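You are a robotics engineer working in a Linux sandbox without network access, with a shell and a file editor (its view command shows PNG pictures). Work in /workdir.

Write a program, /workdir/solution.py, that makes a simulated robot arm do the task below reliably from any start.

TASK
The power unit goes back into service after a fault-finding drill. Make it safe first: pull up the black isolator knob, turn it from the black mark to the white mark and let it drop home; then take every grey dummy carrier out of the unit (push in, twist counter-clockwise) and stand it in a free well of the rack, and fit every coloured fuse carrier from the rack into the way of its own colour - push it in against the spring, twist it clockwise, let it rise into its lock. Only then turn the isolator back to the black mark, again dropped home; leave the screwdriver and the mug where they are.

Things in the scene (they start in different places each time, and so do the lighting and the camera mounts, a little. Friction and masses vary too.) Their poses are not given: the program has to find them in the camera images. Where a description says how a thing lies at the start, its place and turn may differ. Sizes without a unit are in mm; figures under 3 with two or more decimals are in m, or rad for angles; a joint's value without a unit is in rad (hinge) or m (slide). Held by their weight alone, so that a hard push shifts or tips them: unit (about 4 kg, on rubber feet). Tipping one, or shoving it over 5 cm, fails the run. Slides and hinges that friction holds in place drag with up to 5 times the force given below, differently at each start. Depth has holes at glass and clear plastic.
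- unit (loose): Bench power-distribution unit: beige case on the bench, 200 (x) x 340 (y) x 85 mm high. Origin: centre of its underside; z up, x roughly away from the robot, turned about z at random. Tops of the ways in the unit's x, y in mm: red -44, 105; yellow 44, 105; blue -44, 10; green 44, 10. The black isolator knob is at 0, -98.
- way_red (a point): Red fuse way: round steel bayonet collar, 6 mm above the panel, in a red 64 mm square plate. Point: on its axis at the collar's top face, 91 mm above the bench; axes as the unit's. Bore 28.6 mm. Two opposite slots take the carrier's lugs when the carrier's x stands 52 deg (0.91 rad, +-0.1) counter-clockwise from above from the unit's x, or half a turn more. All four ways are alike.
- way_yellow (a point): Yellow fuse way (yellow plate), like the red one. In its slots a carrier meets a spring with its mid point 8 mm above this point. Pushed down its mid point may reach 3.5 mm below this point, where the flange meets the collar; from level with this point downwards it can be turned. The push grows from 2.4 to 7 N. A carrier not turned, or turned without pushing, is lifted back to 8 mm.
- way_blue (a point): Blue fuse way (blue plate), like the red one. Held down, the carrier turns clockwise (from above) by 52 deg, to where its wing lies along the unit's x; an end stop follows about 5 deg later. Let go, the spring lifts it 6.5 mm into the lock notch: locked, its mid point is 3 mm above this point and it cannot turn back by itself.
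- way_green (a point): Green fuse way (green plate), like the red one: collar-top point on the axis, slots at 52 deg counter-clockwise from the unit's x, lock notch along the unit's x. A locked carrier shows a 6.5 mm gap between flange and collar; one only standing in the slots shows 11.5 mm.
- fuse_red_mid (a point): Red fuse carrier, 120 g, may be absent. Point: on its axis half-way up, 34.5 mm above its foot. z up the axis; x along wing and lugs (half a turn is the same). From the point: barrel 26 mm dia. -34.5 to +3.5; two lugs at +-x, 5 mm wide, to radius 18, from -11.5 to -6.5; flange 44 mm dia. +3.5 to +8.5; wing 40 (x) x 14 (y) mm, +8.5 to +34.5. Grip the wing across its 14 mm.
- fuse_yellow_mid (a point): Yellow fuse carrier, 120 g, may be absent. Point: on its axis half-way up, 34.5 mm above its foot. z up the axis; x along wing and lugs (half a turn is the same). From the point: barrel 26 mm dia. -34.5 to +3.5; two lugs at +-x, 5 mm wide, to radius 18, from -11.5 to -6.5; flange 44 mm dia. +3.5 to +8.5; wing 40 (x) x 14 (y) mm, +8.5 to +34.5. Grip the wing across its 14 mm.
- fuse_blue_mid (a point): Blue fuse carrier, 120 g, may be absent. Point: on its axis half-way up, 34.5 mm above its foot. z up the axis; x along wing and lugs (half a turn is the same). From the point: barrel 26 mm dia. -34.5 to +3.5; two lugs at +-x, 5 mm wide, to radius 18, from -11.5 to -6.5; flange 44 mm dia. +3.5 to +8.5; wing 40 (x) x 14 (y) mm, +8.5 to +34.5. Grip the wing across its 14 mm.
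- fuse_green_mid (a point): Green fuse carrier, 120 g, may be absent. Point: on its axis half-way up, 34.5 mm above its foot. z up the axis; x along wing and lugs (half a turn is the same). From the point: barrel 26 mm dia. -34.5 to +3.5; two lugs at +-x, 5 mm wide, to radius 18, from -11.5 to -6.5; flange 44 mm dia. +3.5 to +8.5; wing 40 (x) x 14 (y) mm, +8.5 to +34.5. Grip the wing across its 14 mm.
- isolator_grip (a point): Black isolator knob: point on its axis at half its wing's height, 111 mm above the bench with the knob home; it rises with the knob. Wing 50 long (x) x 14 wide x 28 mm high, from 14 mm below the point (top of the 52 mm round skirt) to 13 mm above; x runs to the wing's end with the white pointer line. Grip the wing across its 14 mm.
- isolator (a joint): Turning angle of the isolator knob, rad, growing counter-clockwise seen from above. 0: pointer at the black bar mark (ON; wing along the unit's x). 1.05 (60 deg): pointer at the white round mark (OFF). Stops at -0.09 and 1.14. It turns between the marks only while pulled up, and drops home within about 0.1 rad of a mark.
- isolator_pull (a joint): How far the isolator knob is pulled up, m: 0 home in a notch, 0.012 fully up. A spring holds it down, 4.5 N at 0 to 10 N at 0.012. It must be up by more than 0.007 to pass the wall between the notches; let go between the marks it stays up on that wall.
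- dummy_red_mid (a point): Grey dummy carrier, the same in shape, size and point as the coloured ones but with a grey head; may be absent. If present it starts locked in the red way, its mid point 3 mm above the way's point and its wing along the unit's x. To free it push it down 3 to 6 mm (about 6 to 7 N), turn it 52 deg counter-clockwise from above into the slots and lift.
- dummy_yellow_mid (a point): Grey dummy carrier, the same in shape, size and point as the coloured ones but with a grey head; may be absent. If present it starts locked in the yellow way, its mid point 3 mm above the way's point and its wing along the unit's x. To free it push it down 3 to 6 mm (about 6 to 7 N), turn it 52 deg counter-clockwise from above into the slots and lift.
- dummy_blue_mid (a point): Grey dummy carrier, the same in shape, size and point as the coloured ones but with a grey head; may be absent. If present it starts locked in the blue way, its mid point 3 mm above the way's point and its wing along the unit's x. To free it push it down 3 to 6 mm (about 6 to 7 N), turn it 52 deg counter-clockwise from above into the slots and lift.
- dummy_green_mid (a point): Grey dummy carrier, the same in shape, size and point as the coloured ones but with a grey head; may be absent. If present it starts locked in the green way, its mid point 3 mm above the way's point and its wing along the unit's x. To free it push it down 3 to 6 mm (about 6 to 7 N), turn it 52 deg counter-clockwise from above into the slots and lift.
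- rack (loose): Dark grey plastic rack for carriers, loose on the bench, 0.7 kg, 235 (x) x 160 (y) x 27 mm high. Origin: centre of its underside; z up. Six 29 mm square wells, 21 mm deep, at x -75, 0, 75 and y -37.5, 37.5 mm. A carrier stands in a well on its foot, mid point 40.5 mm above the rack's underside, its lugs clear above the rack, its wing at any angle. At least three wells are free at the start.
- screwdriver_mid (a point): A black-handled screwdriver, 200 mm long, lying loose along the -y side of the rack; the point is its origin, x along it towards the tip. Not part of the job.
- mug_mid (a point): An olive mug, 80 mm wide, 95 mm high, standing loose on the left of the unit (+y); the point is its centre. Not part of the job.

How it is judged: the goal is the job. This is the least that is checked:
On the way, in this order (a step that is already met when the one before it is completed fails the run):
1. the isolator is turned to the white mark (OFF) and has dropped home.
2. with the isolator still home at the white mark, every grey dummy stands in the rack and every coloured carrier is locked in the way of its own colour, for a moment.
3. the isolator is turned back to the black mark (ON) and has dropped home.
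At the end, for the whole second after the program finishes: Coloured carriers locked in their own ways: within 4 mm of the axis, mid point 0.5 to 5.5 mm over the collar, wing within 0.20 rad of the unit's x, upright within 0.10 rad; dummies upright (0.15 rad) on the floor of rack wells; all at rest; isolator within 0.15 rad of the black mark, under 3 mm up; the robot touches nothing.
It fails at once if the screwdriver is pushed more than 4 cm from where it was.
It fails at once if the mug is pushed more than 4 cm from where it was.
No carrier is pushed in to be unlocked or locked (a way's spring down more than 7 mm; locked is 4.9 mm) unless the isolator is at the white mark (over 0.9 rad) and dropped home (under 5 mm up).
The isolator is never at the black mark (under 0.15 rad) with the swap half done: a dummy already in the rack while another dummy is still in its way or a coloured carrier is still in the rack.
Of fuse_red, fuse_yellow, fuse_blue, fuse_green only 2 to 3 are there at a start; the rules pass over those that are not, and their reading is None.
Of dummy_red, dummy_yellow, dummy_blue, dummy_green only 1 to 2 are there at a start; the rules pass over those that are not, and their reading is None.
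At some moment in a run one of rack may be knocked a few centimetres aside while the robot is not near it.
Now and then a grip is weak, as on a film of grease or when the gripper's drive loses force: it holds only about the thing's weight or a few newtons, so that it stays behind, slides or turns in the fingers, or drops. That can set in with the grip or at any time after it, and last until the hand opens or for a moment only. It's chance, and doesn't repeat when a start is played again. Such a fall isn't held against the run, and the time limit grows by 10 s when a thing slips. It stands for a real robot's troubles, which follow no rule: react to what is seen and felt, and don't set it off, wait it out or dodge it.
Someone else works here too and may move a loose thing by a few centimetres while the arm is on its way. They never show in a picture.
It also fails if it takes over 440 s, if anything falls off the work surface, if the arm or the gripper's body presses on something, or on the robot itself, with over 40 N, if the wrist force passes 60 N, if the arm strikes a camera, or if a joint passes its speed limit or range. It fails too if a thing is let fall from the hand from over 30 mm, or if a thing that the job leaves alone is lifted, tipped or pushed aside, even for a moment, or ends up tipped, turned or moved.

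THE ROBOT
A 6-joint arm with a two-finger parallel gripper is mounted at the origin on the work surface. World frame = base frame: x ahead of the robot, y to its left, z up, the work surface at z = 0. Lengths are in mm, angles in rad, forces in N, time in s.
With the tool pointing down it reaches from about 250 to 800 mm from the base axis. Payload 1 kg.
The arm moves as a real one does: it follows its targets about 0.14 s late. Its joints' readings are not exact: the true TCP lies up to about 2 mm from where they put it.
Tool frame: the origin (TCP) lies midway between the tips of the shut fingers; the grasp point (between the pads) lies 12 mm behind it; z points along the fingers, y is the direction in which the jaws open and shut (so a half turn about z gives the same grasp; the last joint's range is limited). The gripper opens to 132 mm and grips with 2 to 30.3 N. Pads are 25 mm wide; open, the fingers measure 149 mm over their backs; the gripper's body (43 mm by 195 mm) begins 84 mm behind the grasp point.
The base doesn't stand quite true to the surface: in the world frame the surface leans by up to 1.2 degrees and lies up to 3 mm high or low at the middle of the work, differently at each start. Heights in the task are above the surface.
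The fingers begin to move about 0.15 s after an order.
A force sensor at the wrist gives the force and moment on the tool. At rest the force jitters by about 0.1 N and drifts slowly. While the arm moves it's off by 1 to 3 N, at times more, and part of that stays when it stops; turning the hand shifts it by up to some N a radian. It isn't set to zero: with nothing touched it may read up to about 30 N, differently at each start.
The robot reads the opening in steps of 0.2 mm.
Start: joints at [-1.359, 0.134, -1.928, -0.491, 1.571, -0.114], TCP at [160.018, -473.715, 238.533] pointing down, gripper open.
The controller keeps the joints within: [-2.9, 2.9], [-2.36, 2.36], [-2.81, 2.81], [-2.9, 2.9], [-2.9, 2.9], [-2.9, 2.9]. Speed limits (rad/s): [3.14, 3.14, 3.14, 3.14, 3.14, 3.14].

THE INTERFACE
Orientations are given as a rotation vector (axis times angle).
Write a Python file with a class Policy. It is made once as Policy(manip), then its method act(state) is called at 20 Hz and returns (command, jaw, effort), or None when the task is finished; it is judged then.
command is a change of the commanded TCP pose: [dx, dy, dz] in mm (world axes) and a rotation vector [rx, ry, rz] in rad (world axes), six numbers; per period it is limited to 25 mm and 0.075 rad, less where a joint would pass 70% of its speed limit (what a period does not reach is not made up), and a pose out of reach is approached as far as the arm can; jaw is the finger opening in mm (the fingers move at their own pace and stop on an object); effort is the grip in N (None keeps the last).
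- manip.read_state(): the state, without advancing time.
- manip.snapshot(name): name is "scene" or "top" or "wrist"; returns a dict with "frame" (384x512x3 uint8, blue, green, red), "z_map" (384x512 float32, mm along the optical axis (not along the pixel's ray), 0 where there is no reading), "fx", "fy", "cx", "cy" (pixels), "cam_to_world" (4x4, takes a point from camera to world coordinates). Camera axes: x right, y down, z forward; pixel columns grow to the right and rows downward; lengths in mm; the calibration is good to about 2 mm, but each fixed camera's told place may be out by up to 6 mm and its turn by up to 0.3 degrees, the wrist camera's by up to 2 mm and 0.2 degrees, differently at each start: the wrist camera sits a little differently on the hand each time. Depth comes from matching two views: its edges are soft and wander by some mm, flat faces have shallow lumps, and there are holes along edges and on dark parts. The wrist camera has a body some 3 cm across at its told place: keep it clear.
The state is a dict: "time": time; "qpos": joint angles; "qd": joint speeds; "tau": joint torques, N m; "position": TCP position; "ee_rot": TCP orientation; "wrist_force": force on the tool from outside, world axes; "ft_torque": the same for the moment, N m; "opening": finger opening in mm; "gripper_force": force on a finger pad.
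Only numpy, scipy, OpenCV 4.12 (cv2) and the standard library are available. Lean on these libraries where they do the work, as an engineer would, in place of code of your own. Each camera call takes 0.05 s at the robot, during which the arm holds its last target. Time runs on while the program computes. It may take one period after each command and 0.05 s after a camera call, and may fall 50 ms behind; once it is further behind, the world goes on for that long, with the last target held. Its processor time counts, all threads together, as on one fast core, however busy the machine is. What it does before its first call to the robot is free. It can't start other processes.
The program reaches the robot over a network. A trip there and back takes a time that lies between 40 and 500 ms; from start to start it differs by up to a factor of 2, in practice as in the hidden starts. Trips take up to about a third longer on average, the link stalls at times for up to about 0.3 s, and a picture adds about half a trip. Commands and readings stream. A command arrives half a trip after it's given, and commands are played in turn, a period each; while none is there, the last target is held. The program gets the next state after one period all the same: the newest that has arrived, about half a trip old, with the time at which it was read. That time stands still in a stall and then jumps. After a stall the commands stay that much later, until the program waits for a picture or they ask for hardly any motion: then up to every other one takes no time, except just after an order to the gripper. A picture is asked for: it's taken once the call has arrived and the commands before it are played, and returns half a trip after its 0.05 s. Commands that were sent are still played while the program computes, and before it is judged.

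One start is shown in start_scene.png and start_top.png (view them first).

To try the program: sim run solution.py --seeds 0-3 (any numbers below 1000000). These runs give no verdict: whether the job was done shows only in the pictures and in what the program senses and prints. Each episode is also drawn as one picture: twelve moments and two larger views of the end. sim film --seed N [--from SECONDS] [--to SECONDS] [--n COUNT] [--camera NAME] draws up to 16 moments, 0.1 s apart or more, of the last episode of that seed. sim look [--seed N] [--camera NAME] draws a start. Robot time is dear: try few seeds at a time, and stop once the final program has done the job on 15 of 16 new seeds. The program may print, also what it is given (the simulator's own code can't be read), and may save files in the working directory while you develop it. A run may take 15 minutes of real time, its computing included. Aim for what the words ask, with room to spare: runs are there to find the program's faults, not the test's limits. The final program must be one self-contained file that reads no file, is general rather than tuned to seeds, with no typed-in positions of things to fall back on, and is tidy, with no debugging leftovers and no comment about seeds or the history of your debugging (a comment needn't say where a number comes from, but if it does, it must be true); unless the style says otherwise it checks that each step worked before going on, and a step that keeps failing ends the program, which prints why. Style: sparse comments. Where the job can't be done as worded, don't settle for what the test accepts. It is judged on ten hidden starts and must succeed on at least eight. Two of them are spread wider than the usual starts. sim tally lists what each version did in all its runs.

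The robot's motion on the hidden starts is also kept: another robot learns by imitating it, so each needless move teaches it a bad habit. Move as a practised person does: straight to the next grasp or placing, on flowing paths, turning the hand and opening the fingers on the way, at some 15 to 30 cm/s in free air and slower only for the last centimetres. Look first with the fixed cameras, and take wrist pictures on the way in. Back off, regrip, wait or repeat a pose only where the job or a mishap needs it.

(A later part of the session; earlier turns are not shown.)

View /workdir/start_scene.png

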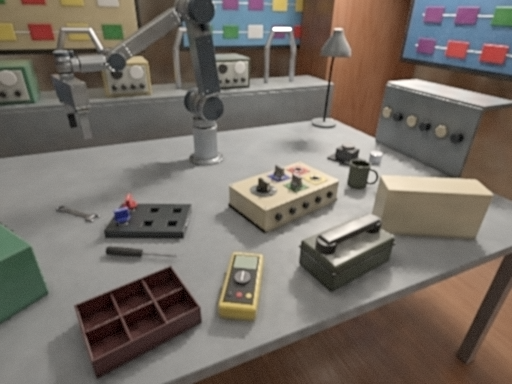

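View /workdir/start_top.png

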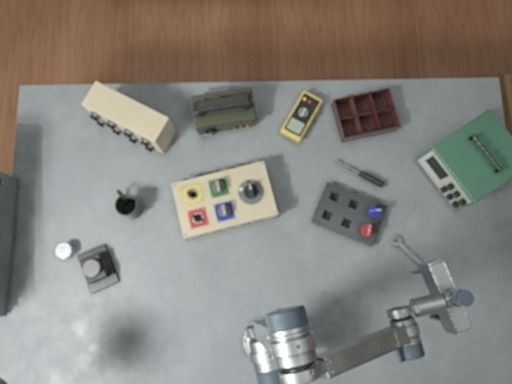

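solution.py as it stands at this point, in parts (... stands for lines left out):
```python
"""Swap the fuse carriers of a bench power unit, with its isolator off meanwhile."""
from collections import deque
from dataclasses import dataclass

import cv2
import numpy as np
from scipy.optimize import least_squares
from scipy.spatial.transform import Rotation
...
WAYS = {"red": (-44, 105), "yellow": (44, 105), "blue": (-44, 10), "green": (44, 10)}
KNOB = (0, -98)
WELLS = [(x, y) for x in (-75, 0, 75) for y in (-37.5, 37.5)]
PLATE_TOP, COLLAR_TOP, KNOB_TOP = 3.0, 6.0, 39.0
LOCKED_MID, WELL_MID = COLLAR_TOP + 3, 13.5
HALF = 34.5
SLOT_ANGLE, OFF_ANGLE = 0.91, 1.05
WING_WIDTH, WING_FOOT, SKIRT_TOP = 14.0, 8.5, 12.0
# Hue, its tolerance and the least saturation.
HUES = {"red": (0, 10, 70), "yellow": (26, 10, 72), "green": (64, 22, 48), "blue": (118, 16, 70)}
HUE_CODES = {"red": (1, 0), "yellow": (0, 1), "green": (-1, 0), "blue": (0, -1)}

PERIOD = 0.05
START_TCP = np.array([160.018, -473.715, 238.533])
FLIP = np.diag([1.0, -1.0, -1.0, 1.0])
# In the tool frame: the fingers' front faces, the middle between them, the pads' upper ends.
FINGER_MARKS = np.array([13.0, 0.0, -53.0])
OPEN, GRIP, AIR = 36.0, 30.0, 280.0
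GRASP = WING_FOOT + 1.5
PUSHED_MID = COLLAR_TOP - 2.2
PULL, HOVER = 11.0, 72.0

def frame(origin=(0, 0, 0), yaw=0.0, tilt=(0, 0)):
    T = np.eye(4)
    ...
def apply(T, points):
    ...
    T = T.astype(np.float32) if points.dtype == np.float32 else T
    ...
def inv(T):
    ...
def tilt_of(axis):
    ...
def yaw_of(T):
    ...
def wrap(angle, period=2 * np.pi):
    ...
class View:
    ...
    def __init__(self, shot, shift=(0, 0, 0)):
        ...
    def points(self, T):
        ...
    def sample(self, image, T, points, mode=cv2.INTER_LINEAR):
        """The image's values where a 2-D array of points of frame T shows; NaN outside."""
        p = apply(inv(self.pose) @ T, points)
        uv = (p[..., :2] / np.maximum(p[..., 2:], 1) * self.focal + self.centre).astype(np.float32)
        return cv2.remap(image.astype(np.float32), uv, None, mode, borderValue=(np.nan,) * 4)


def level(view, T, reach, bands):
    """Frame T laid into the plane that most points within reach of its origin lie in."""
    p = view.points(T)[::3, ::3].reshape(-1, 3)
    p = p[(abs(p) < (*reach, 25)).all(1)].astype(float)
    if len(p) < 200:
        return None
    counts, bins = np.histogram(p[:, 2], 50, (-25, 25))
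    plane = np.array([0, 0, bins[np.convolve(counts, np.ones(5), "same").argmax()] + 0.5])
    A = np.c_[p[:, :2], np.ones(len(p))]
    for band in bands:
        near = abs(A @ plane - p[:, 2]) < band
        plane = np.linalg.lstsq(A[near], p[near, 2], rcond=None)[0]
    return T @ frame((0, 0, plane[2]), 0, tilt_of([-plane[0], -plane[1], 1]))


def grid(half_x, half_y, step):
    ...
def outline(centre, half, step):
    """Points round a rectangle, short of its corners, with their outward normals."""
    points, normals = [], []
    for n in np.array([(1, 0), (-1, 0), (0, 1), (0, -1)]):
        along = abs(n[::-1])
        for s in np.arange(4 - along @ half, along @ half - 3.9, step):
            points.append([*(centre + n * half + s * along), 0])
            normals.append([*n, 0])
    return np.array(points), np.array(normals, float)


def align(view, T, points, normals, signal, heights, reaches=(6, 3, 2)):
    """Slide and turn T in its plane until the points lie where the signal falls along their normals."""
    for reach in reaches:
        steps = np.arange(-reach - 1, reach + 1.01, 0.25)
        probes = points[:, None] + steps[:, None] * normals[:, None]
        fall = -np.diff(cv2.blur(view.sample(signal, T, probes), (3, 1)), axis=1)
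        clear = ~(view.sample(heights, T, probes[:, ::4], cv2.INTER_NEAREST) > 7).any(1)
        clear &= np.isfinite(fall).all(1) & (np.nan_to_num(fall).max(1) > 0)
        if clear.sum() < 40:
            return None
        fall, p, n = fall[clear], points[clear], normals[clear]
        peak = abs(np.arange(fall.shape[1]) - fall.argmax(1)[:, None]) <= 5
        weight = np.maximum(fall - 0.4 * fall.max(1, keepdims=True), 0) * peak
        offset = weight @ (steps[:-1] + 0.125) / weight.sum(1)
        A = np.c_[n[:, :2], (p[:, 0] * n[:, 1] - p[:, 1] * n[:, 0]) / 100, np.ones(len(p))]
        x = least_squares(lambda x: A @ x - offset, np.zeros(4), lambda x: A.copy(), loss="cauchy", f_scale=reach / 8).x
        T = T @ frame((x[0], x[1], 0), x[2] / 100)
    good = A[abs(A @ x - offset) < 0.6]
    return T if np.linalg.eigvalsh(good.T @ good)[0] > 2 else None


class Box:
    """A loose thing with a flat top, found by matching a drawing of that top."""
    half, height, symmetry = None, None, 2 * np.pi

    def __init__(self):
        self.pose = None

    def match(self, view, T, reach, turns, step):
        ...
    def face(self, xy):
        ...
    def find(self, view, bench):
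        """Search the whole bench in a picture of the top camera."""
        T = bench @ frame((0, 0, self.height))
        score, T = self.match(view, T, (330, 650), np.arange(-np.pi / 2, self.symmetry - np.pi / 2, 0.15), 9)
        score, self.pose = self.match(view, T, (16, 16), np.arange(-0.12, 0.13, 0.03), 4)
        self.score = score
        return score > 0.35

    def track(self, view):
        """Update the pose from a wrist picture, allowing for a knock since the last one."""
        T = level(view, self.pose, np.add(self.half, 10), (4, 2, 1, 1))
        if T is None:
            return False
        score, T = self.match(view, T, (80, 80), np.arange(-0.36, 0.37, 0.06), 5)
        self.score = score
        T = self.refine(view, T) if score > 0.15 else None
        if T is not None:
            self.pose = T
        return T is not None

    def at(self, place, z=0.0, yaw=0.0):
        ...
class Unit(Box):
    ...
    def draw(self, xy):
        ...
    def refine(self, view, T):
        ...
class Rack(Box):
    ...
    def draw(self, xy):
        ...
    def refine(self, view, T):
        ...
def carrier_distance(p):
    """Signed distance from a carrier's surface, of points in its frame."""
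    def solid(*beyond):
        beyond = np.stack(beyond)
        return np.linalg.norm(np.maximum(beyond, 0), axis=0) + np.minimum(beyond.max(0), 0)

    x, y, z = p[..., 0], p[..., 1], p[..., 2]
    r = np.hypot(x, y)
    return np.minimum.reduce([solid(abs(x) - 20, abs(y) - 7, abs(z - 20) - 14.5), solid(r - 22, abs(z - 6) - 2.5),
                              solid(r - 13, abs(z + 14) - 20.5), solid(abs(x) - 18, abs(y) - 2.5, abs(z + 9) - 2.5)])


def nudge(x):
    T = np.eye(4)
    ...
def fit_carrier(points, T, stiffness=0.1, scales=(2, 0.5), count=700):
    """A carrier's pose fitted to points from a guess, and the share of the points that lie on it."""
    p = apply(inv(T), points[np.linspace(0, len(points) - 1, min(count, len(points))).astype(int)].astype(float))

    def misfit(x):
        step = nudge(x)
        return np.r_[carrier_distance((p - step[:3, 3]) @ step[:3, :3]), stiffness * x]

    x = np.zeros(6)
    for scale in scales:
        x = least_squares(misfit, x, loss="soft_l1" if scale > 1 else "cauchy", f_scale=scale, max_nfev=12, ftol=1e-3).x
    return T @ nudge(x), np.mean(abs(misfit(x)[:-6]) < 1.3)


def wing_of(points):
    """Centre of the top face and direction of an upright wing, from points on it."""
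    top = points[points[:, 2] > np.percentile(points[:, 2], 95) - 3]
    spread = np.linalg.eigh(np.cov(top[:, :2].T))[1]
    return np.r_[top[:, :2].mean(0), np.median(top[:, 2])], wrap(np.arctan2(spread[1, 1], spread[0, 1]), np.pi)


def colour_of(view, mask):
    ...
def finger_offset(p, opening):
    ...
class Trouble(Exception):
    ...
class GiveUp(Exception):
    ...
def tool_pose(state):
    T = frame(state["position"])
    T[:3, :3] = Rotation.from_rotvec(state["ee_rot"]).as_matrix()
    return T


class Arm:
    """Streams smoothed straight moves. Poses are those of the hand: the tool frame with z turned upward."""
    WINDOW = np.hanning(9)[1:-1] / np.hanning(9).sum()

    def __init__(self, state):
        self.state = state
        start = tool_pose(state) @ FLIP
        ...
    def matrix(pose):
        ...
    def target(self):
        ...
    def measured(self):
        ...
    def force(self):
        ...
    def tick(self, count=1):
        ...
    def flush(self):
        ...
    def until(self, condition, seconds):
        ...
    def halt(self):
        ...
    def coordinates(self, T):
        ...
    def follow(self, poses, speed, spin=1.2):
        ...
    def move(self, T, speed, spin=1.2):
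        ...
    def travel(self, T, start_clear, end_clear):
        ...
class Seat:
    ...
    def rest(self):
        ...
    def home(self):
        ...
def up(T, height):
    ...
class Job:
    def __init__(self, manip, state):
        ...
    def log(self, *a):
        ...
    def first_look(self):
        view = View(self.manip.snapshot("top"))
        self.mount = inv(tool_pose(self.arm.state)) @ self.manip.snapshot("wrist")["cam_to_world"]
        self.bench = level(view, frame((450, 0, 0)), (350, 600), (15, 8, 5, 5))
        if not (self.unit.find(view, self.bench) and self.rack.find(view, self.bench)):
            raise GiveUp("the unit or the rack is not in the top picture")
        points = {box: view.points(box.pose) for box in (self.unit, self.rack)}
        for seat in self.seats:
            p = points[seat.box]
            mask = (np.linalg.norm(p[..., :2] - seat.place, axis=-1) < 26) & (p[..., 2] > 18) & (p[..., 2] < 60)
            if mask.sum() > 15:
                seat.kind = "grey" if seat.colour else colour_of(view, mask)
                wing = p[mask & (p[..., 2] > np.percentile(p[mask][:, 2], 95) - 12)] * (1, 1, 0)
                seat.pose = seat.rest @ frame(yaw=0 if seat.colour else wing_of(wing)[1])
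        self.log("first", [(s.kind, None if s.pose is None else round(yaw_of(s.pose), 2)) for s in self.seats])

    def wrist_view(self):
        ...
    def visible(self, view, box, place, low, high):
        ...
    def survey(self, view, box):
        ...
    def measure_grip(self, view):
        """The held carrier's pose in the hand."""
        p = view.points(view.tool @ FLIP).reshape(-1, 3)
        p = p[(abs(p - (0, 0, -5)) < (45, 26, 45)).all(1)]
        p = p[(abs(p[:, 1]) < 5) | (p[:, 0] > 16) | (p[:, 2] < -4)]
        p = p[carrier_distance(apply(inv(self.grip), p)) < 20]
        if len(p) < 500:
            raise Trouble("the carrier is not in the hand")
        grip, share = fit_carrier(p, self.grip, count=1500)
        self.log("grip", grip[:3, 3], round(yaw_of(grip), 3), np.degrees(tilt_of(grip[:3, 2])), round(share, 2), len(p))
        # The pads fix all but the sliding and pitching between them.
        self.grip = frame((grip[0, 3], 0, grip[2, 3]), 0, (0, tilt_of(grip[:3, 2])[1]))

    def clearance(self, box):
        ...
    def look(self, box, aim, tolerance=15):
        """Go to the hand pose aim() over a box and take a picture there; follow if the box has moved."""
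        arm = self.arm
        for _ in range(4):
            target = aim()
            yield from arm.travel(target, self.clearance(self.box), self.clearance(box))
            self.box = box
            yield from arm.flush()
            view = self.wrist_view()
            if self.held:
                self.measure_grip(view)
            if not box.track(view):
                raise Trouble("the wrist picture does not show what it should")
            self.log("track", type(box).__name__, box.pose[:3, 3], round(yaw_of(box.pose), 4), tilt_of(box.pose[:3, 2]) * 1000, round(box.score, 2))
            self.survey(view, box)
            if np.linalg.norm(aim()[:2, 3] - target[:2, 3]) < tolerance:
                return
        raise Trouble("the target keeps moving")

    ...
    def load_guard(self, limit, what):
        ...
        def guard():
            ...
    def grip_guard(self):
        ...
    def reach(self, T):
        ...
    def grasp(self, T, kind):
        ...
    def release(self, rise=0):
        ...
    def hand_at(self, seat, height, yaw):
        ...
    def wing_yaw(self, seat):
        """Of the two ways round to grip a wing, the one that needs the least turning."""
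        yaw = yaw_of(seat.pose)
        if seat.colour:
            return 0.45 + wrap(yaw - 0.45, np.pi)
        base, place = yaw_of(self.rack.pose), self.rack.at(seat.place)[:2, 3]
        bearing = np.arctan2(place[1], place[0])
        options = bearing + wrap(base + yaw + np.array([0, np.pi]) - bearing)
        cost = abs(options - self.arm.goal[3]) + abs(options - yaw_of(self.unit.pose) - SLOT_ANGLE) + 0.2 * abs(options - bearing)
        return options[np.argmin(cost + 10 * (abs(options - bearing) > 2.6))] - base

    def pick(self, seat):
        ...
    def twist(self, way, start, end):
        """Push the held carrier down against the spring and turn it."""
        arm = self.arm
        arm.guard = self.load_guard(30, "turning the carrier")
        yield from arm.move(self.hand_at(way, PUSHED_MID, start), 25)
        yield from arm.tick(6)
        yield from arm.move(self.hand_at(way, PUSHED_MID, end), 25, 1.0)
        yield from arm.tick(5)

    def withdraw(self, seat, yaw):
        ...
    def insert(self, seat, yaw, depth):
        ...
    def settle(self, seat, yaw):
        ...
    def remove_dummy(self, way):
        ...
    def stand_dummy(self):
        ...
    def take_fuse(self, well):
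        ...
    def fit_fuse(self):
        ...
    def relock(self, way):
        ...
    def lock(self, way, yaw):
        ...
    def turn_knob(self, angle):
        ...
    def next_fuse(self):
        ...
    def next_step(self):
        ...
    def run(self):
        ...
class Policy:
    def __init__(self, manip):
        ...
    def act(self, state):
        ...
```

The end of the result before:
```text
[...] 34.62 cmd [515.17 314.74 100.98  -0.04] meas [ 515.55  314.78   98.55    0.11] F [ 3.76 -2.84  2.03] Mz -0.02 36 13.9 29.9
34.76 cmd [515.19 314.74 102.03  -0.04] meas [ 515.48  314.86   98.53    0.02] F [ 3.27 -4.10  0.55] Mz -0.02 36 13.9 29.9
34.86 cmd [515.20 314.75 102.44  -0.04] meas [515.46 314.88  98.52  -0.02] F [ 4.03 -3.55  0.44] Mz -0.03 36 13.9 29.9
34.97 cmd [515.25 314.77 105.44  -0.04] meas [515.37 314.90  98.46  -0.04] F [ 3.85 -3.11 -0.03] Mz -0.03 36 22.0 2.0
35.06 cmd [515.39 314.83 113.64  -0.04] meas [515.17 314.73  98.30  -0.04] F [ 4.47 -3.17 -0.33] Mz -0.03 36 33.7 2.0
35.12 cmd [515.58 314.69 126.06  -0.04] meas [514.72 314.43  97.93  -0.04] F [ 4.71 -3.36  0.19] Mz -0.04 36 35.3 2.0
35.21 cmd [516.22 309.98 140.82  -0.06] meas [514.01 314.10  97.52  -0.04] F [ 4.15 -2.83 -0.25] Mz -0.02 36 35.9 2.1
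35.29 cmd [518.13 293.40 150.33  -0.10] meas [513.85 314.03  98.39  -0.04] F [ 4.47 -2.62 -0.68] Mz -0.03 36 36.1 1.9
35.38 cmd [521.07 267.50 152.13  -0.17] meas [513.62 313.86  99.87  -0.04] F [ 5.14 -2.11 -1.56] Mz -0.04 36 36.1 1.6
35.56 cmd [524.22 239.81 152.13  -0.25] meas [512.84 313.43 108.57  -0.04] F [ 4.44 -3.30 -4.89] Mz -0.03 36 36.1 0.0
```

```bash
cd /workdir; python3 - <<'E'
import pickle,sys,numpy as np
from solution import *
np.set_printoptions(precision=2,suppress=True,linewidth=200,sign=' ',floatmode='fixed')
rec,pics,lines=pickle.load(open('data/run_1463.pkl','rb'))
for a,b in((6.4,8),(10,11.2),(64.5,66.5),(68,69.3)):
  q0=None
  for st,c,j in [r for r in rec if a<=r[0]['time']<=b][::2]:
    M=tool_pose(st)@FLIP
    if q0 is None:q0=st['qpos']
    print('%.2f'%st['time'],c[2].round(1),M[:3,3]-c[:3],(tilt_of(M[:3,2])-c[4:])*1e3,'dq',(st['qpos']-q0)[:5]*1e3,'tau',st['tau'],'F',st['wrist_force'],st['ft_torque'])
  print()
# kinematics fit
Q=np.array([r[0]['qpos'] for r in rec]);P=np.array([r[0]['position'] for r in rec]);Rs=Rotation.from_rotvec([r[0]['ee_rot'] for r in rec])
print(Q.min(0),Q.max(0))
E
```

```text
6.42 99.2 [ 0.06  0.41  0.32] [ 0.97 -0.43] dq [ 0.00  0.00  0.00  0.00  0.00] tau [-4.35 -7.08  3.83 -2.74 -0.48 -0.30] F [ 2.07  0.23 -3.10] [ 0.54  0.35 -0.05]
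6.53 100.1 [ 0.04  0.41 -0.54] [ 0.99 -0.50] dq [-0.00  0.00 -0.05 -0.12  0.01] tau [-4.56 -6.39  3.70 -2.90 -0.59 -0.32] F [ 1.82 -0.07 -3.39] [ 0.53  0.40 -0.05]
6.63 102.4 [-0.02  0.40 -2.89] [ 1.03 -0.81] dq [-0.00 -0.01 -0.35 -0.73  0.01] tau [-4.79 -5.75  3.99 -2.75 -0.69 -0.34] F [ 2.19  0.28 -3.06] [ 0.54  0.32 -0.04]
6.71 105.6 [-0.09  0.38 -6.03] [ 1.03 -0.83] dq [-0.01 -0.01 -0.35 -0.75  0.01] tau [-4.93 -5.57  3.97 -2.76 -0.77 -0.35] F [ 1.98  0.22 -2.85] [ 0.53  0.33 -0.04]
6.82 108.5 [-0.11  0.37 -8.97] [ 1.04 -0.92] dq [-0.00  0.21 -0.32 -1.03  0.00] tau [-5.15 -5.45  3.98 -2.65 -0.88 -0.31] F [ 0.23 -0.19  0.49] [ 0.46  0.72 -0.04]
6.92 110.1 [ -0.15   0.36 -10.57] [ 1.03 -0.92] dq [-0.00  0.21 -0.32 -1.03  0.00] tau [-5.36 -8.10  4.32 -2.14 -0.98 -0.30] F [ 0.30 -0.12  0.57] [ 0.46  0.73 -0.06]
7.02 110.4 [ -0.17   0.35 -10.90] [ 0.96 -0.73] dq [ 0.00  0.19 -0.23 -0.72 -0.05] tau [ -5.52 -17.29   5.48  -0.66  -1.04  -0.30] F [ 1.31  0.31  1.12] [ 0.57  0.53 -0.06]
7.12 110.4 [ -0.59   0.28 -10.63] [ 0.71  1.31] dq [-0.04 -1.34  0.23  3.33 -0.05] tau [ -5.60 -24.84   6.97   0.65  -1.08  -0.30] F [ 13.76   2.63 -10.23] [ 0.93 -2.15 -0.07]
7.23 110.4 [-1.73 -0.12 -8.89] [-0.56  5.74] dq [-0.25 -8.21  1.30 15.82 -0.76] tau [ -4.95 -24.05   8.16  -0.01  -0.90  -0.29] F [ 12.57   1.09 -12.21] [ 0.86 -1.91 -0.12]
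7.32 110.4 [-1.80 -0.16 -6.80] [-0.56  6.02] dq [ -0.33 -13.95   2.75  23.29  -0.72] tau [ -5.21 -22.80   8.13  -0.09  -0.91  -0.29] F [ 11.93   1.21 -11.74] [ 0.91 -1.86 -0.11]
7.43 110.4 [-1.78 -0.15 -4.88] [-0.53  5.95] dq [ -0.33 -19.03   4.19  29.74  -0.71] tau [ -5.20 -22.69   8.27  -0.15  -0.90  -0.28] F [ 12.68   1.74 -12.46] [ 0.95 -1.93 -0.09]
7.53 110.4 [-1.78 -0.15 -4.39] [-0.55  6.07] dq [ -0.33 -20.33   4.65  31.62  -0.71] tau [ -5.20 -23.52   8.28  -0.08  -0.90  -0.29] F [ 12.73   1.77 -13.28] [ 0.97 -1.99 -0.09]
7.61 110.4 [-1.78 -0.15 -4.31] [-0.56  6.18] dq [ -0.34 -20.52   4.81  32.08  -0.71] tau [ -5.20 -23.84   8.26  -0.06  -0.91  -0.29] F [ 12.87   1.92 -13.05] [ 0.96 -2.04 -0.08]
7.73 110.4 [-1.78 -0.15 -4.29] [-0.57  6.28] dq [ -0.34 -20.57   4.89  32.32  -0.71] tau [ -5.21 -23.93   8.25  -0.04  -0.90  -0.28] F [ 13.00   1.95 -13.01] [ 0.97 -2.06 -0.09]
7.81 110.4 [-1.78 -0.15 -4.29] [-0.57  6.29] dq [ -0.34 -20.58   4.91  32.36  -0.71] tau [ -5.20 -23.93   8.25  -0.04  -0.90  -0.29] F [ 13.15   1.91 -13.19] [ 0.97 -2.05 -0.09]
7.89 110.4 [-1.78 -0.15 -4.29] [-0.57  6.30] dq [ -0.34 -20.59   4.92  32.37  -0.71] tau [ -5.21 -23.93   8.25  -0.04  -0.90  -0.29] F [ 13.08   1.74 -13.08] [ 0.97 -2.06 -0.09]

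10.01 110.4 [-1.71 -0.16 -3.93] [-0.56  5.68] dq [ 0.00  0.00  0.00  0.00  0.00] tau [ -5.22 -22.31   8.25  -0.11  -0.89  -0.43] F [ 9.61  2.68 -8.99] [ 0.77 -1.45 -0.11]
10.13 110.4 [-1.71 -0.16 -3.93] [-0.57  5.67] dq [ 0.00 -0.00  0.00 -0.00 -0.01] tau [ -5.23 -22.37   8.26  -0.11  -0.89  -0.42] F [ 9.63  2.74 -8.90] [ 0.76 -1.47 -0.11]
10.21 110.4 [-1.71 -0.17 -3.93] [-0.57  5.67] dq [-0.00 -0.00 -0.00 -0.00 -0.01] tau [ -5.24 -22.37   8.25  -0.11  -0.89  -0.38] F [ 9.25  2.84 -8.46] [ 0.75 -1.48 -0.09]
10.32 110.4 [-1.71 -0.17 -3.93] [-0.58  5.67] dq [-0.01  0.00  0.00 -0.01 -0.02] tau [ -5.23 -22.37   8.25  -0.10  -0.88  -0.43] F [ 9.60  2.62 -9.33] [ 0.72 -1.51 -0.10]
10.44 110.4 [-1.70 -0.17 -3.92] [-0.59  5.66] dq [-0.01 -0.00  0.01 -0.01 -0.03] tau [ -5.24 -22.37   8.25  -0.10  -0.88  -0.43] F [ 8.35  3.61 -8.53] [ 0.72 -1.55 -0.09]
10.53 110.4 [-1.70 -0.17 -3.93] [-0.59  5.66] dq [-0.01  0.01  0.01 -0.01 -0.03] tau [ -5.25 -22.37   8.26  -0.11  -0.88  -0.44] F [ 8.19  3.12 -9.93] [ 0.71 -1.58 -0.08]
10.59 110.4 [-1.71 -0.17 -3.94] [-0.59  5.70] dq [-0.01  0.03  0.00 -0.01 -0.03] tau [ -5.25 -22.37   8.26  -0.10  -0.88  -0.42] F [  9.41   4.29 -11.28] [ 0.73 -1.72 -0.08]
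10.72 110.6 [-1.74 -0.17 -4.17] [-0.59  5.78] dq [-0.01  0.07 -0.02  0.02 -0.02] tau [ -5.26 -22.37   8.26  -0.09  -0.88  -0.39] F [  8.95   4.74 -13.40] [ 0.77 -1.95 -0.07]
10.81 113.6 [-1.80 -0.19 -7.18] [-0.59  5.78] dq [-0.01  0.07 -0.02  0.02 -0.02] tau [ -5.26 -22.37   8.27  -0.09  -0.88  -0.36] F [  8.54   5.46 -13.38] [ 0.77 -1.98 -0.06]
10.91 121.8 [ -1.98  -0.22 -15.37] [-0.59  5.78] dq [-0.01  0.07 -0.02  0.01 -0.02] tau [ -5.26 -22.38   8.27  -0.09  -0.87  -0.35] F [  9.24   5.32 -12.92] [ 0.77 -1.99 -0.05]
11.02 134.0 [ -3.01  -1.61 -27.93] [-3.28  8.56] dq [-0.43 -0.31 -0.27  3.24 -2.35] tau [ -4.01 -22.39   8.78  -1.25  -0.27  -0.30] F [-0.41  1.01 -4.61] [-0.04  0.04  0.01]
11.12 148.5 [ -4.53  -8.18 -41.54] [-3.05  6.79] dq [-0.85 -2.40 -0.24  3.57 -2.36] tau [ -3.93 -21.49  10.44  -1.03  -0.02  -0.30] F [-0.21  1.03 -4.58] [-0.05  0.04  0.01]

64.53 99.3 [-0.08 -0.12  0.73] [-0.46  0.48] dq [ 0.00  0.00  0.00  0.00  0.00] tau [-4.01 -8.43  4.10 -2.69  0.33  0.29] F [-0.20  0.66 -3.99] [-0.04  0.04  0.02]
64.62 99.4 [ 0.13 -0.15  0.33] [-0.60 -0.50] dq [-0.00  1.30 -0.35 -2.60 -0.26] tau [-4.01 -7.45  3.93 -2.65  0.34  0.30] F [ 2.73 -0.69 -5.40] [-0.42 -0.70  0.14]
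64.70 100.3 [ 0.20 -0.19 -0.53] [-0.24 -0.75] dq [-0.24  1.48 -0.35 -3.08  0.06] tau [-3.65 -6.87  3.73 -2.76  0.40  0.32] F [-0.46  0.20 -3.49] [-0.14  0.09  0.08]
64.80 102.6 [ 0.16 -0.20 -2.84] [-0.23 -0.83] dq [-0.24  1.49 -0.38 -3.21  0.06] tau [-3.53 -6.41  3.61 -2.79  0.43  0.34] F [-0.85  0.10 -3.59] [-0.15  0.17  0.08]
64.92 105.7 [ 0.10 -0.21 -5.95] [-0.22 -0.83] dq [-0.24  1.49 -0.39 -3.21  0.07] tau [-3.38 -5.82  3.47 -2.86  0.48  0.36] F [-0.76  0.10 -3.63] [-0.15  0.17  0.09]
65.02 108.5 [ 0.02 -0.22 -8.81] [-0.15 -1.11] dq [-0.25  1.48 -0.67 -3.77  0.10] tau [-3.25 -5.54  3.79 -2.62  0.50  0.38] F [-0.18 -0.04 -3.32] [-0.19  0.07  0.09]
65.10 110.1 [ -0.01  -0.22 -10.39] [-0.15 -1.11] dq [-0.24  1.48 -0.67 -3.78  0.10] tau [-3.14 -7.57  4.01 -2.26  0.53  0.41] F [-0.07 -0.21 -3.08] [-0.20  0.08  0.09]
65.20 110.4 [ -0.02  -0.22 -10.71] [-0.12 -1.09] dq [-0.25  1.48 -0.67 -3.76  0.14] tau [ -3.01 -14.21   4.86  -0.86   0.56   0.40] F [-0.35 -0.05 -2.87] [-0.24  0.06  0.09]
65.27 110.4 [ -0.12  -0.24 -10.72] [-0.21 -0.23] dq [-0.27  1.34 -0.30 -2.38  0.16] tau [ -2.91 -22.65   6.09   0.30   0.58   0.37] F [ 4.83  0.45 -1.89] [-0.08 -0.93  0.09]
65.42 110.4 [-1.55 -0.30 -8.95] [-0.32  5.26] dq [-0.28 -6.16  0.76 11.64  0.72] tau [ -2.85 -23.98   7.85   0.13   0.44   0.27] F [  9.90   1.51 -11.28] [ 0.12 -2.10 -0.01]
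65.52 110.4 [-1.61 -0.30 -6.59] [-0.34  5.45] dq [ -0.27 -12.61   2.44  19.97   0.73] tau [ -2.84 -22.63   7.75   0.05   0.45   0.27] F [  9.29   1.88 -12.22] [ 0.11 -2.08 -0.01]
65.60 110.4 [-1.59 -0.30 -4.98] [-0.33  5.39] dq [ -0.27 -16.87   3.64  25.37   0.73] tau [ -2.84 -22.32   7.88  -0.01   0.43   0.27] F [  9.99   1.70 -12.56] [ 0.10 -2.14 -0.02]
65.69 110.4 [-1.58 -0.30 -4.17] [-0.34  5.43] dq [ -0.28 -19.01   4.29  28.20   0.73] tau [ -2.84 -22.97   7.93   0.03   0.44   0.27] F [ 10.12   2.19 -12.96] [ 0.10 -2.22 -0.02]
65.82 110.4 [-1.58 -0.30 -3.95] [-0.36  5.63] dq [ -0.28 -19.62   4.62  29.32   0.73] tau [ -2.84 -23.67   7.90   0.08   0.44   0.26] F [ 10.20   1.63 -12.89] [ 0.12 -2.29 -0.01]
65.92 110.4 [-1.59 -0.30 -3.93] [-0.38  5.71] dq [ -0.28 -19.67   4.70  29.54   0.73] tau [ -2.83 -23.76   7.89   0.10   0.44   0.26] F [ 10.18   1.62 -13.00] [ 0.12 -2.29 -0.02]
66.02 110.4 [-1.59 -0.30 -3.92] [-0.38  5.74] dq [ -0.28 -19.68   4.72  29.59   0.73] tau [ -2.84 -23.76   7.89   0.10   0.44   0.27] F [ 10.31   1.68 -13.06] [ 0.12 -2.30 -0.02]
66.12 110.4 [-1.59 -0.30 -3.92] [-0.38  5.74] dq [ -0.28 -19.68   4.72  29.61   0.73] tau [ -2.83 -23.77   7.89   0.11   0.44   0.27] F [ 10.21   1.80 -12.85] [ 0.11 -2.30 -0.03]
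66.18 110.4 [-1.59 -0.30 -3.92] [-0.38  5.74] dq [ -0.28 -19.68   4.73  29.62   0.73] tau [ -2.83 -23.77   7.89   0.10   0.44   0.26] F [ 10.30   1.60 -13.06] [ 0.11 -2.31 -0.01]
66.30 110.4 [-1.58 -0.30 -3.92] [-0.38  5.74] dq [ -0.28 -19.69   4.73  29.62   0.73] tau [ -2.84 -23.76   7.89   0.10   0.45   0.26] F [ 10.37   1.75 -12.88] [ 0.12 -2.29 -0.02]
66.34 110.4 [-1.58 -0.30 -3.92] [-0.38  5.74] dq [ -0.28 -19.69   4.73  29.62   0.73] tau [ -2.84 -23.77   7.90   0.10   0.44   0.27] F [ 10.20   1.66 -12.85] [ 0.12 -2.30 -0.01]
66.43 110.4 [-1.58 -0.30 -3.92] [-0.37  5.74] dq [ -0.28 -19.69   4.73  29.62   0.73] tau [ -2.83 -23.76   7.89   0.10   0.45   0.27] F [ 10.30   1.67 -12.94] [ 0.12 -2.31 -0.02]

68.03 110.4 [-1.83 -0.30 -4.07] [-0.38  6.74] dq [ 0.00  0.00  0.00  0.00  0.00] tau [ -2.83 -23.76   7.88  -0.24   0.43   0.44] F [ 7.74  2.09 -9.34] [ 0.13 -1.55  0.07]
68.14 110.4 [-1.81 -0.28 -3.87] [-0.28  6.41] dq [ 0.01 -0.50 -0.06  0.10  0.06] tau [ -2.82 -22.05   7.89  -0.32   0.40   0.44] F [ 7.10  0.32 -8.09] [ 0.09 -1.23  0.07]
68.27 110.4 [-1.83 -0.25 -3.80] [-0.16  6.43] dq [ 0.01 -0.72 -0.05  0.33  0.18] tau [ -2.81 -22.33   7.88  -0.38   0.37   0.43] F [ 7.05  0.60 -8.73] [ 0.11 -1.24  0.06]
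68.33 110.4 [-1.84 -0.24 -3.80] [-0.10  6.45] dq [ 0.01 -0.72 -0.06  0.35  0.25] tau [ -2.82 -22.32   7.89  -0.37   0.35   0.45] F [ 7.32  0.57 -8.77] [ 0.12 -1.21  0.06]
68.47 110.4 [-1.85 -0.21 -3.80] [ 0.03  6.49] dq [ 0.01 -0.73 -0.06  0.37  0.38] tau [ -2.80 -22.33   7.88  -0.38   0.32   0.45] F [ 7.86  0.00 -8.60] [ 0.15 -1.15  0.04]
68.57 110.4 [-1.86 -0.19 -3.80] [ 0.12  6.51] dq [ 0.02 -0.73 -0.06  0.38  0.47] tau [ -2.80 -22.33   7.88  -0.39   0.30   0.45] F [ 7.05 -0.35 -7.38] [ 0.17 -1.13  0.04]
68.65 110.4 [-1.86 -0.17 -3.80] [ 0.21  6.53] dq [ 0.03 -0.73 -0.06  0.39  0.56] tau [ -2.79 -22.33   7.88  -0.39   0.27   0.45] F [ 6.72  0.21 -7.76] [ 0.20 -1.11  0.04]
68.73 110.4 [-1.88 -0.15 -3.83] [ 0.28  6.63] dq [ 0.03 -0.70 -0.07  0.44  0.65] tau [ -2.79 -22.32   7.88  -0.41   0.25   0.43] F [ 8.97 -1.71 -9.11] [ 0.23 -1.31  0.02]
68.87 110.6 [-1.93 -0.12 -4.08] [ 0.41  6.83] dq [ 0.02 -0.64 -0.08  0.55  0.80] tau [ -2.79 -22.32   7.88  -0.45   0.20   0.38] F [ 10.48  -0.80 -12.09] [ 0.33 -1.71  0.00]
68.97 113.6 [-2.00 -0.12 -7.09] [ 0.47  6.85] dq [ 0.02 -0.64 -0.09  0.56  0.86] tau [ -2.78 -22.33   7.88  -0.44   0.20   0.34] F [ 11.61  -1.06 -12.98] [ 0.35 -1.76  0.00]
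69.06 121.8 [ -2.17  -0.15 -15.28] [ 0.50  6.85] dq [ 0.02 -0.63 -0.08  0.55  0.89] tau [ -2.79 -22.32   7.89  -0.45   0.20   0.33] F [ 11.81  -1.39 -13.47] [ 0.36 -1.76 -0.00]
69.14 134.3 [ -2.89  -0.61 -27.92] [ 0.28  8.70] dq [ 0.01 -1.19 -0.24  2.81  0.90] tau [ -2.71 -22.37   8.59  -1.20   0.08   0.29] F [ 3.77 -3.51 -4.56] [-0.01  0.03 -0.03]
69.24 152.6 [ -2.97  -4.51 -45.28] [ 0.53  6.79] dq [ 0.03 -3.16 -0.23  2.88  0.92] tau [ -2.55 -21.27  10.03  -0.97  -0.05   0.29] F [ 3.75 -2.93 -4.33] [ 0.01  0.04 -0.03]

[-1.36 -0.28 -2.30 -1.06  1.56 -1.07] [ 0.53  0.67 -1.64 -0.44  1.58  0.92]
```

```bash
cd /workdir; cat > kin.py <<'E'
import pickle,numpy as np
from solution import *
np.set_printoptions(precision=3,suppress=True,linewidth=200)
rec,pics,lines=pickle.load(open('data/run_1463.pkl','rb'));rec=rec[::5]
Q=np.array([r[0]['qpos'] for r in rec]);Ts=np.array([tool_pose(r[0]) for r in rec])
q0=np.array([0,0,-np.pi/2,0,np.pi/2,0])
def fk(x,Q):
    R=np.tile(np.eye(3),(len(Q),1,1));p=np.zeros((len(Q),3))
    for i in range(6):
        w=x[6*i:6*i+3];w=w/np.linalg.norm(w);c=x[6*i+3:6*i+6]
        Ri=Rotation.from_rotvec((Q[:,i]-q0[i])[:,None]*w).as_matrix()
        p=p+np.einsum('nij,nj->ni',R,c-Ri@c);R=R@Ri
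    return p+R@x[36:39],R@np.diag([1,-1,-1])
best=None
for s5 in (1,-1):
  x0=np.r_[0,0,1,0,0,0, 0,1,0,0,0,280, 0,-1,0,0,0,690, 0,1,0,310,0,690, s5,0,0,400,0,690, 0,0,-1,400,0,500, 400,0,400.]
  def f(x):
    p,R=fk(x,Q);return np.r_[(p-Ts[:,:3,3]).ravel(),300*(R-Ts[:,:3,:3]).ravel(),1e-5*(x-x0)]
  r=least_squares(f,x0);print(r.cost);print(r.x[:36].reshape(6,6),r.x[36:])
E
python3 kin.py; sim film --seed 1 --from 27.6 --to 30.6 --n 4 --camera wrist; sim film --seed 1 --from 28.6 --to 29.6 --n 2 --camera scene
```

```text
2.188731954327947e-06
[[ -0.      0.      1.      0.      0.      0.   ]
 [ -0.      1.      0.     -0.      0.    250.78 ]
 [  0.     -1.     -0.     -0.      0.    613.65 ]
 [ -0.      0.999   0.    331.33    0.    613.65 ]
 [  1.      0.     -0.    400.     56.76  613.65 ]
 [ -0.     -0.     -1.    487.49   56.76  500.   ]] [487.49  56.76 398.05]
2.1887823833093795e-06
[[ -0.      0.      1.      0.      0.     -0.   ]
 [ -0.      1.024   0.     -0.      0.    250.78 ]
 [  0.     -1.066  -0.     -0.     -0.    613.65 ]
 [ -0.      1.058   0.    331.33   -0.    613.65 ]
 [  0.      0.     -0.    400.     56.76  613.65 ]
 [ -0.     -0.     -1.    487.49   56.76  500.   ]] [487.49  56.76 398.05]
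picture: /workdir/pics/part_0_1.png
picture: /workdir/pics/part_1_1.png
```

View /workdir/pics/part_0_1.png

View /workdir/pics/part_1_1.png

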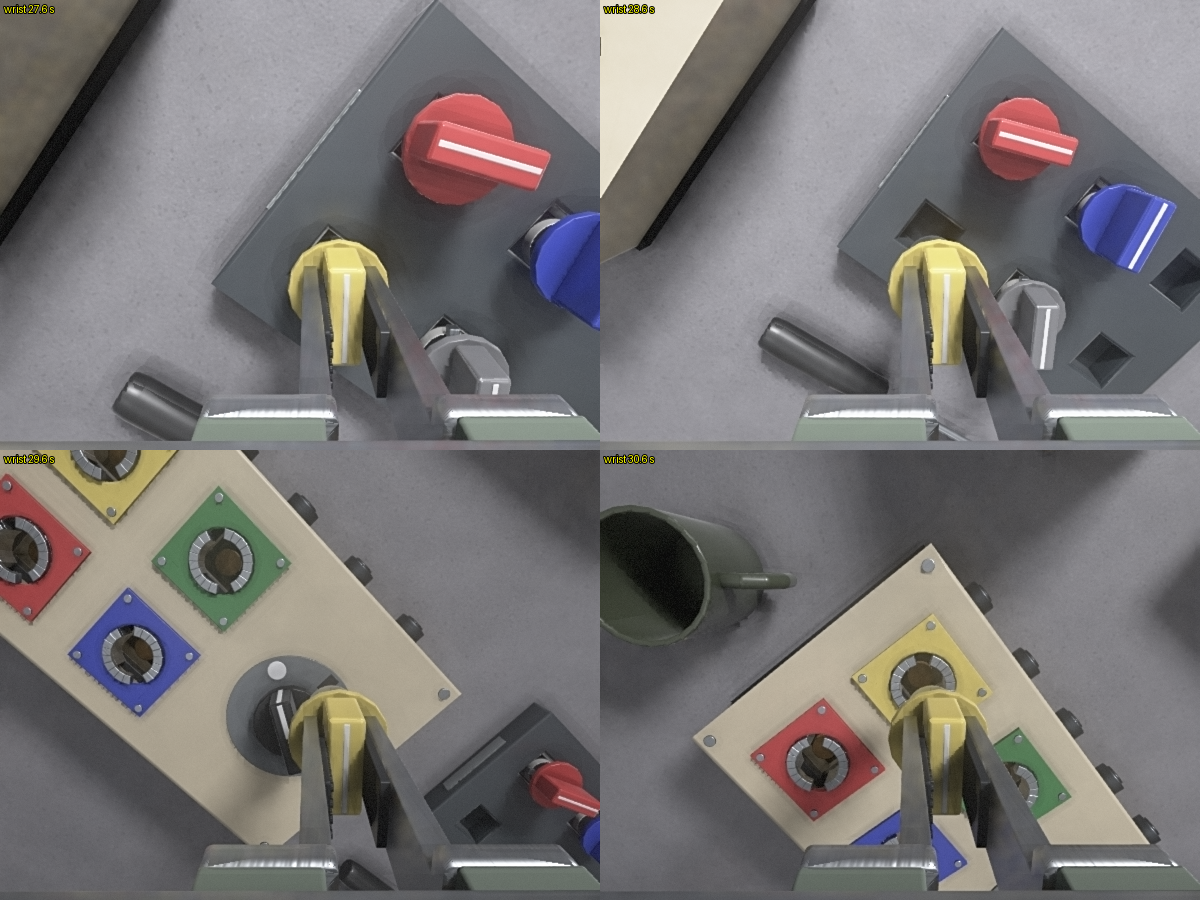

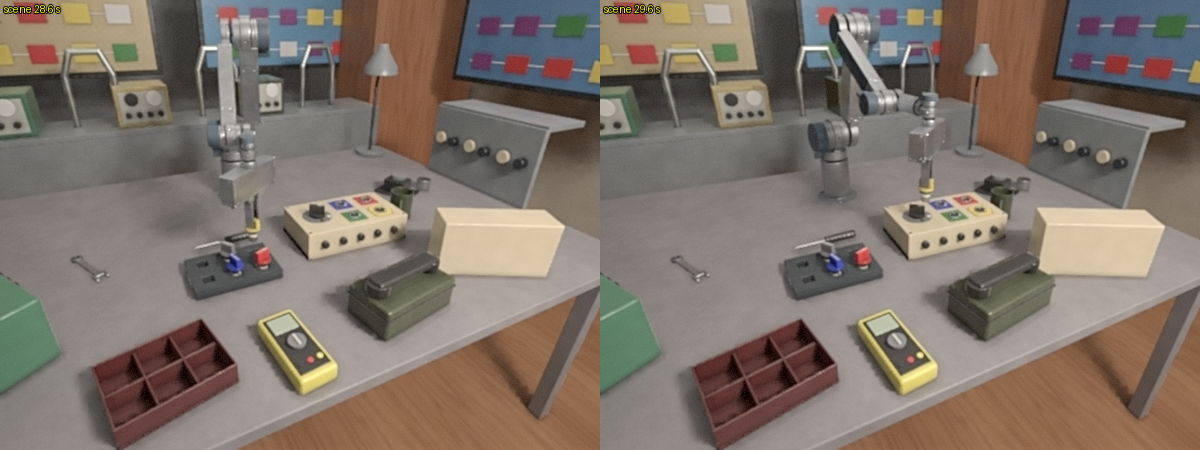

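```bash
cd /workdir; cat > solution.py <<'E'
"""Swap the fuse carriers of a bench power unit, with its isolator off meanwhile."""
from collections import Counter, deque
from dataclasses import dataclass
from itertools import product

import cv2
import numpy as np
from scipy.optimize import least_squares
from scipy.spatial.transform import Rotation

cv2.setNumThreads(1)

# Lengths in mm, angles in rad. The frames of unit and rack lie in their top faces.
WAYS = {"red": (-44, 105), "yellow": (44, 105), "blue": (-44, 10), "green": (44, 10)}
KNOB = (0, -98)
WELLS = [(x, y) for x in (-75, 0, 75) for y in (-37.5, 37.5)]
PLATE_TOP, COLLAR_TOP, SKIRT_TOP, KNOB_TOP = 3.0, 6.0, 12.0, 39.0
LOCKED_MID, SPRUNG_MID, PUSHED_MID, WELL_MID = COLLAR_TOP + 3, COLLAR_TOP + 8, COLLAR_TOP - 3.5, 13.5
HALF, WING_FOOT, WING_WIDTH, FLANGE_WIDTH = 34.5, 8.5, 14.0, 44.0
SLOT_ANGLE, LOCK_ANGLE, ON, OFF = 0.91, -0.03, 0.0, 1.05
# Hue, its tolerance and the least saturation.
HUES = {"red": (0, 10, 70), "yellow": (26, 10, 72), "green": (64, 22, 48), "blue": (118, 16, 70)}
HUE_CODES = {"red": (1, 0), "yellow": (0, 1), "green": (-1, 0), "blue": (0, -1)}

PERIOD = 0.05
START_TCP = np.array([160.018, -473.715, 238.533])
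FLIP = np.diag([1.0, -1.0, -1.0, 1.0])
SHOULDER, SHOULDER_STIFFNESS = np.array([0, 0, 251.0]), 750e3
# In the tool frame: the fingers' front faces, the middle between them, the pads' upper ends.
FINGER_MARKS = np.array([13.0, 0.0, -53.0])
OPEN, GRIP, AIR = 36.0, 30.0, 280.0
GRASP, HOVER = WING_FOOT + 1.5, 72.0
TRIES = 5


class Trouble(Exception):
    """A step did not work and may be tried again."""


class GiveUp(Exception):
    """The job cannot go on."""


# Geometry

def frame(origin=(0, 0, 0), yaw=0.0, tilt=(0, 0)):
    T = np.eye(4)
    T[:3, :3] = (Rotation.from_rotvec([*tilt, 0]) * Rotation.from_rotvec([0, 0, yaw])).as_matrix()
    T[:3, 3] = origin
    return T


def apply(T, points):
    points = np.asarray(points)
    T = T.astype(np.float32) if points.dtype == np.float32 else T
    return points @ T[:3, :3].T + T[:3, 3]


def up(T, height):
    return T @ frame((0, 0, height))


def tilt_of(T):
    """The level rotation vector that takes the vertical to the frame's z."""
    x, y, z = T[:3, 2]
    return np.array([-y, x]) * np.arctan2(np.hypot(x, y), z) / max(np.hypot(x, y), 1e-12)


def lean_of(T):
    return np.arccos(np.clip(T[2, 2], -1, 1))


def yaw_of(T):
    x = Rotation.from_rotvec([*tilt_of(T), 0]).inv().apply(T[:3, 0])
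    return np.arctan2(x[1], x[0])


def bearing_of(T):
    return np.arctan2(T[1, 3], T[0, 3])


def wrap(angle, period=2 * np.pi):
    return (angle + period / 2) % period - period / 2


def unit_vector(v):
    return v / np.linalg.norm(v)


def grid(half_x, half_y, step):
    x, y = np.meshgrid(np.arange(-(half_x // step), half_x // step + 1) * step,
                       np.arange(-(half_y // step), half_y // step + 1) * step)
    return np.stack([x, y, 0 * x], -1).astype(np.float32)


def tool_pose(state):
    T = frame(state["position"])
    T[:3, :3] = Rotation.from_rotvec(state["ee_rot"]).as_matrix()
    return T


inv, norm = np.linalg.inv, np.linalg.norm


# Pictures

class View:
    """One picture with its depth points and colour masks."""

    def __init__(self, shot):
        self.bgr, self.pose = shot["frame"], np.array(shot["cam_to_world"])
        self.focal = np.array([shot["fx"], shot["fy"]])
        self.centre = np.array([shot["cx"], shot["cy"]])
        z = np.where(shot["z_map"] > 0, shot["z_map"], np.nan).astype(np.float32)
        v, u = np.indices(z.shape, np.float32)
        rays = [(u - shot["cx"]) / shot["fx"] * z, (v - shot["cy"]) / shot["fy"] * z, z]
        self.local = np.stack(rays, -1).astype(np.float32)
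        hue, saturation, value = cv2.split(cv2.cvtColor(cv2.blur(self.bgr, (3, 3)), cv2.COLOR_BGR2HSV))
        self.colours = {name: (abs(wrap(np.arange(256) - h, 180)) < tolerance)[hue] & (saturation > least) & (value > 35)
                        for name, (h, tolerance, least) in HUES.items()}
        self.tool, self.hand = None, None

    def points(self, T):
        return apply(inv(T) @ self.pose, self.local)

    def sample(self, image, T, points, mode=cv2.INTER_LINEAR):
        """The image's values where a 2-D array of points of frame T shows; NaN outside."""
        p = apply(inv(self.pose) @ T, points)
        uv = (p[..., :2] / np.maximum(p[..., 2:], 1) * self.focal + self.centre).astype(np.float32)
        return cv2.remap(image.astype(np.float32), uv, None, mode, borderValue=(np.nan,) * 4)

    def shows(self, T, place, low, high):
        """Whether an upright thing at a place of frame T is in the picture and clear of the hand."""
        room = np.concatenate([grid(16, 16, 4) + np.float32((*place, z)) for z in (low, high)])
        return np.mean(self.sample(self.hand, T, room, cv2.INTER_NEAREST) == 0) > 0.8

    def colour(self, mask):
        shares = {name: pixels[mask].mean() for name, pixels in self.colours.items()}
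        name = max(shares, key=shares.get)
        return name if shares[name] > 0.25 else "grey"


def blobs(mask, least):
    mask = cv2.morphologyEx(mask.astype(np.uint8), cv2.MORPH_OPEN, np.ones((3, 3)))
    count, labels, stats, _ = cv2.connectedComponentsWithStats(mask)
    return [labels == i for i in range(1, count) if stats[i, cv2.CC_STAT_AREA] >= least]


def level(view, T, reach, bands=(4, 2, 1, 1)):
    """Frame T laid into the plane that most points within reach of its origin lie in."""
    p = view.points(T)[::3, ::3].reshape(-1, 3)
    p = p[(abs(p) < (*reach, 25)).all(1)].astype(float)
    if len(p) < 200:
        return None
    counts, bins = np.histogram(p[:, 2], 50, (-25, 25))
    plane = np.array([0, 0, bins[np.convolve(counts, np.ones(5), "same").argmax()] + 0.5])
    A = np.c_[p[:, :2], np.ones(len(p))]
    for band in bands:
        near = abs(A @ plane - p[:, 2]) < band
        plane = np.linalg.lstsq(A[near], p[near, 2], rcond=None)[0]
    return T @ frame((0, 0, plane[2]), 0, (plane[1], -plane[0]))


def outline(centre, half, step):
    """Points round a rectangle, short of its corners, with their outward normals."""
    points, normals = [], []
    for n in np.array([(1, 0), (-1, 0), (0, 1), (0, -1)]):
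        along = abs(n[::-1])
        for s in np.arange(4 - along @ half, along @ half - 3.9, step):
            points.append([*(centre + n * half + s * along), 0])
            normals.append([*n, 0])
    return np.array(points), np.array(normals, float)


def align(view, T, points, normals, signal, heights, reaches=(6, 3, 2)):
    """Slide and turn T in its plane until the points lie where the signal falls along their normals."""
    for reach in reaches:
        steps = np.arange(-reach - 1, reach + 1.01, 0.25)
        probes = points[:, None] + steps[:, None] * normals[:, None]
        profiles = view.sample(signal, T, probes)
        clear = np.isfinite(profiles).all(1) & ~(view.sample(heights, T, probes[:, ::4], cv2.INTER_NEAREST) > 7).any(1)
        fall = -np.diff(cv2.blur(np.nan_to_num(profiles), (3, 1)), axis=1)
        clear &= fall.max(1) > 0
        if clear.sum() < 40:
            return None
        fall, p, n = fall[clear], points[clear], normals[clear]
        peak = abs(np.arange(fall.shape[1]) - fall.argmax(1)[:, None]) <= 5
        weight = np.maximum(fall - 0.4 * fall.max(1, keepdims=True), 0) * peak
        offset = weight @ (steps[:-1] + 0.125) / weight.sum(1)
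        A = np.c_[n[:, :2], (p[:, 0] * n[:, 1] - p[:, 1] * n[:, 0]) / 100, np.ones(len(p))]
        x = least_squares(lambda x: A @ x - offset, np.zeros(4), lambda x: A.copy(), loss="cauchy", f_scale=reach / 8).x
        T = T @ frame((x[0], x[1], 0), x[2] / 100)
    good = A[abs(A @ x - offset) < 0.6]
    return T if len(good) > 0.45 * len(A) and np.linalg.eigvalsh(good.T @ good)[0] > 2 else None


class Box:
    """A loose thing with a flat top, found by matching a drawing of that top."""
    name, half, height, rim, symmetry = None, None, None, 0.0, 2 * np.pi

    def __init__(self):
        self.pose = None

    def at(self, place, z=0.0, yaw=0.0):
        return self.pose @ frame((*place, z), yaw)

    def beyond(self, points):
        return (abs(points[..., :2]) - self.half).max(-1)

    def face(self, xy):
        beyond = self.beyond(xy)
        return np.where(beyond < 0, 1, -2 * (beyond < 14)).astype(np.float32)

    def match(self, view, T, reach, turns, step):
        heights = view.points(T)[..., 2]
        on_top = abs(heights) < 10
        layers = np.zeros((*heights.shape, 3), np.float32)
        layers[..., 0] = on_top * 1.0 - (heights < -10)
        for name, mask in view.colours.items():
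            layers[mask & on_top, 1:] = HUE_CODES[name]
        radius = np.hypot(*self.half) + 15
        plan = np.nan_to_num(view.sample(layers, T, grid(reach[0] + radius, reach[1] + radius, step)))
        cells = grid(radius, radius, step)
        middle = (np.array(plan.shape[1::-1]) - cells.shape[1::-1]) / 2
        best = (-np.inf, None)
        for turn in turns:
            drawing = self.draw(apply(frame(yaw=-turn), cells)[..., :2])
            scores = cv2.matchTemplate(np.ascontiguousarray(plan[..., :drawing.shape[2]]), drawing, cv2.TM_CCORR)
            _, score, _, place = cv2.minMaxLoc(scores / (drawing ** 2).sum())
            if score > best[0]:
                best = (score, T @ frame((*(place - middle) * step, 0), turn))
        return best

    def find(self, view, bench):
        """Search the whole bench in a picture of the top camera."""
        turns = np.arange(0, self.symmetry, 0.15) - np.pi / 2
        _, T = self.match(view, up(bench, self.height), (330, 650), turns, 9)
        score, T = self.match(view, T, (16, 16), np.arange(-0.12, 0.13, 0.03), 4)
        if score > 0.3:
            self.pose = T
        return score > 0.3

    def track(self, view):
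        """Update the pose from a wrist picture, allowing for a knock since the last one."""
        T = level(view, self.pose, np.add(self.half, 10))
        if T is None or lean_of(T) > 0.06:
            return False
        score, T = self.match(view, T, (80, 80), np.arange(-0.36, 0.37, 0.06), 5)
        T = self.refine(view, T) if score > 0.17 else None
        if T is not None:
            self.pose = T
        return T is not None


class Unit(Box):
    name, half, height, rim = "unit", (100, 170), 85, COLLAR_TOP

    def draw(self, xy):
        drawing = np.zeros((*xy.shape[:2], 3), np.float32)
        drawing[..., 0] = 0.6 * self.face(xy)
        for name, place in WAYS.items():
            plate = (abs(xy - place).max(-1) < 32) & (norm(xy - place, axis=-1) > 21)
            drawing[plate, 1:] = np.multiply(HUE_CODES[name], 2)
        return drawing

    def refine(self, view, T):
        points, normals = map(np.vstack, zip(*(outline(p, np.array([32, 32]), 2) for p in WAYS.values())))
        # A plate's side has its colour, so where the side shows, the colour ends at its foot.
        side_shows = ((apply(inv(T), view.pose[:3, 3]) - points) * normals).sum(1) > 0
        points[:, 2] = np.where(side_shows, 0, PLATE_TOP)
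        heights = view.points(T)[..., 2]
        bgr = view.bgr.astype(np.float32) + 1
        tint = bgr / bgr.sum(-1, keepdims=True)
        panel = np.median(tint[abs(heights) < 1][::20], axis=0)
        return align(view, T, points, normals, norm(tint - panel, axis=-1), heights)


class Rack(Box):
    name, half, height, symmetry = "rack", (117.5, 80), 27, np.pi

    def draw(self, xy):
        drawing = self.face(xy)
        for place in WELLS:
            drawing[abs(xy - place).max(-1) < 14.5] = -2
        return drawing[..., None]

    def refine(self, view, T):
        points, normals = outline((0, 0), np.array(self.half), 3)
        for place in WELLS:
            p, n = outline(place, np.array([14.5, 14.5]), 3)
            points, normals = np.vstack([points, p]), np.vstack([normals, -n])
        heights = view.points(T)[..., 2]
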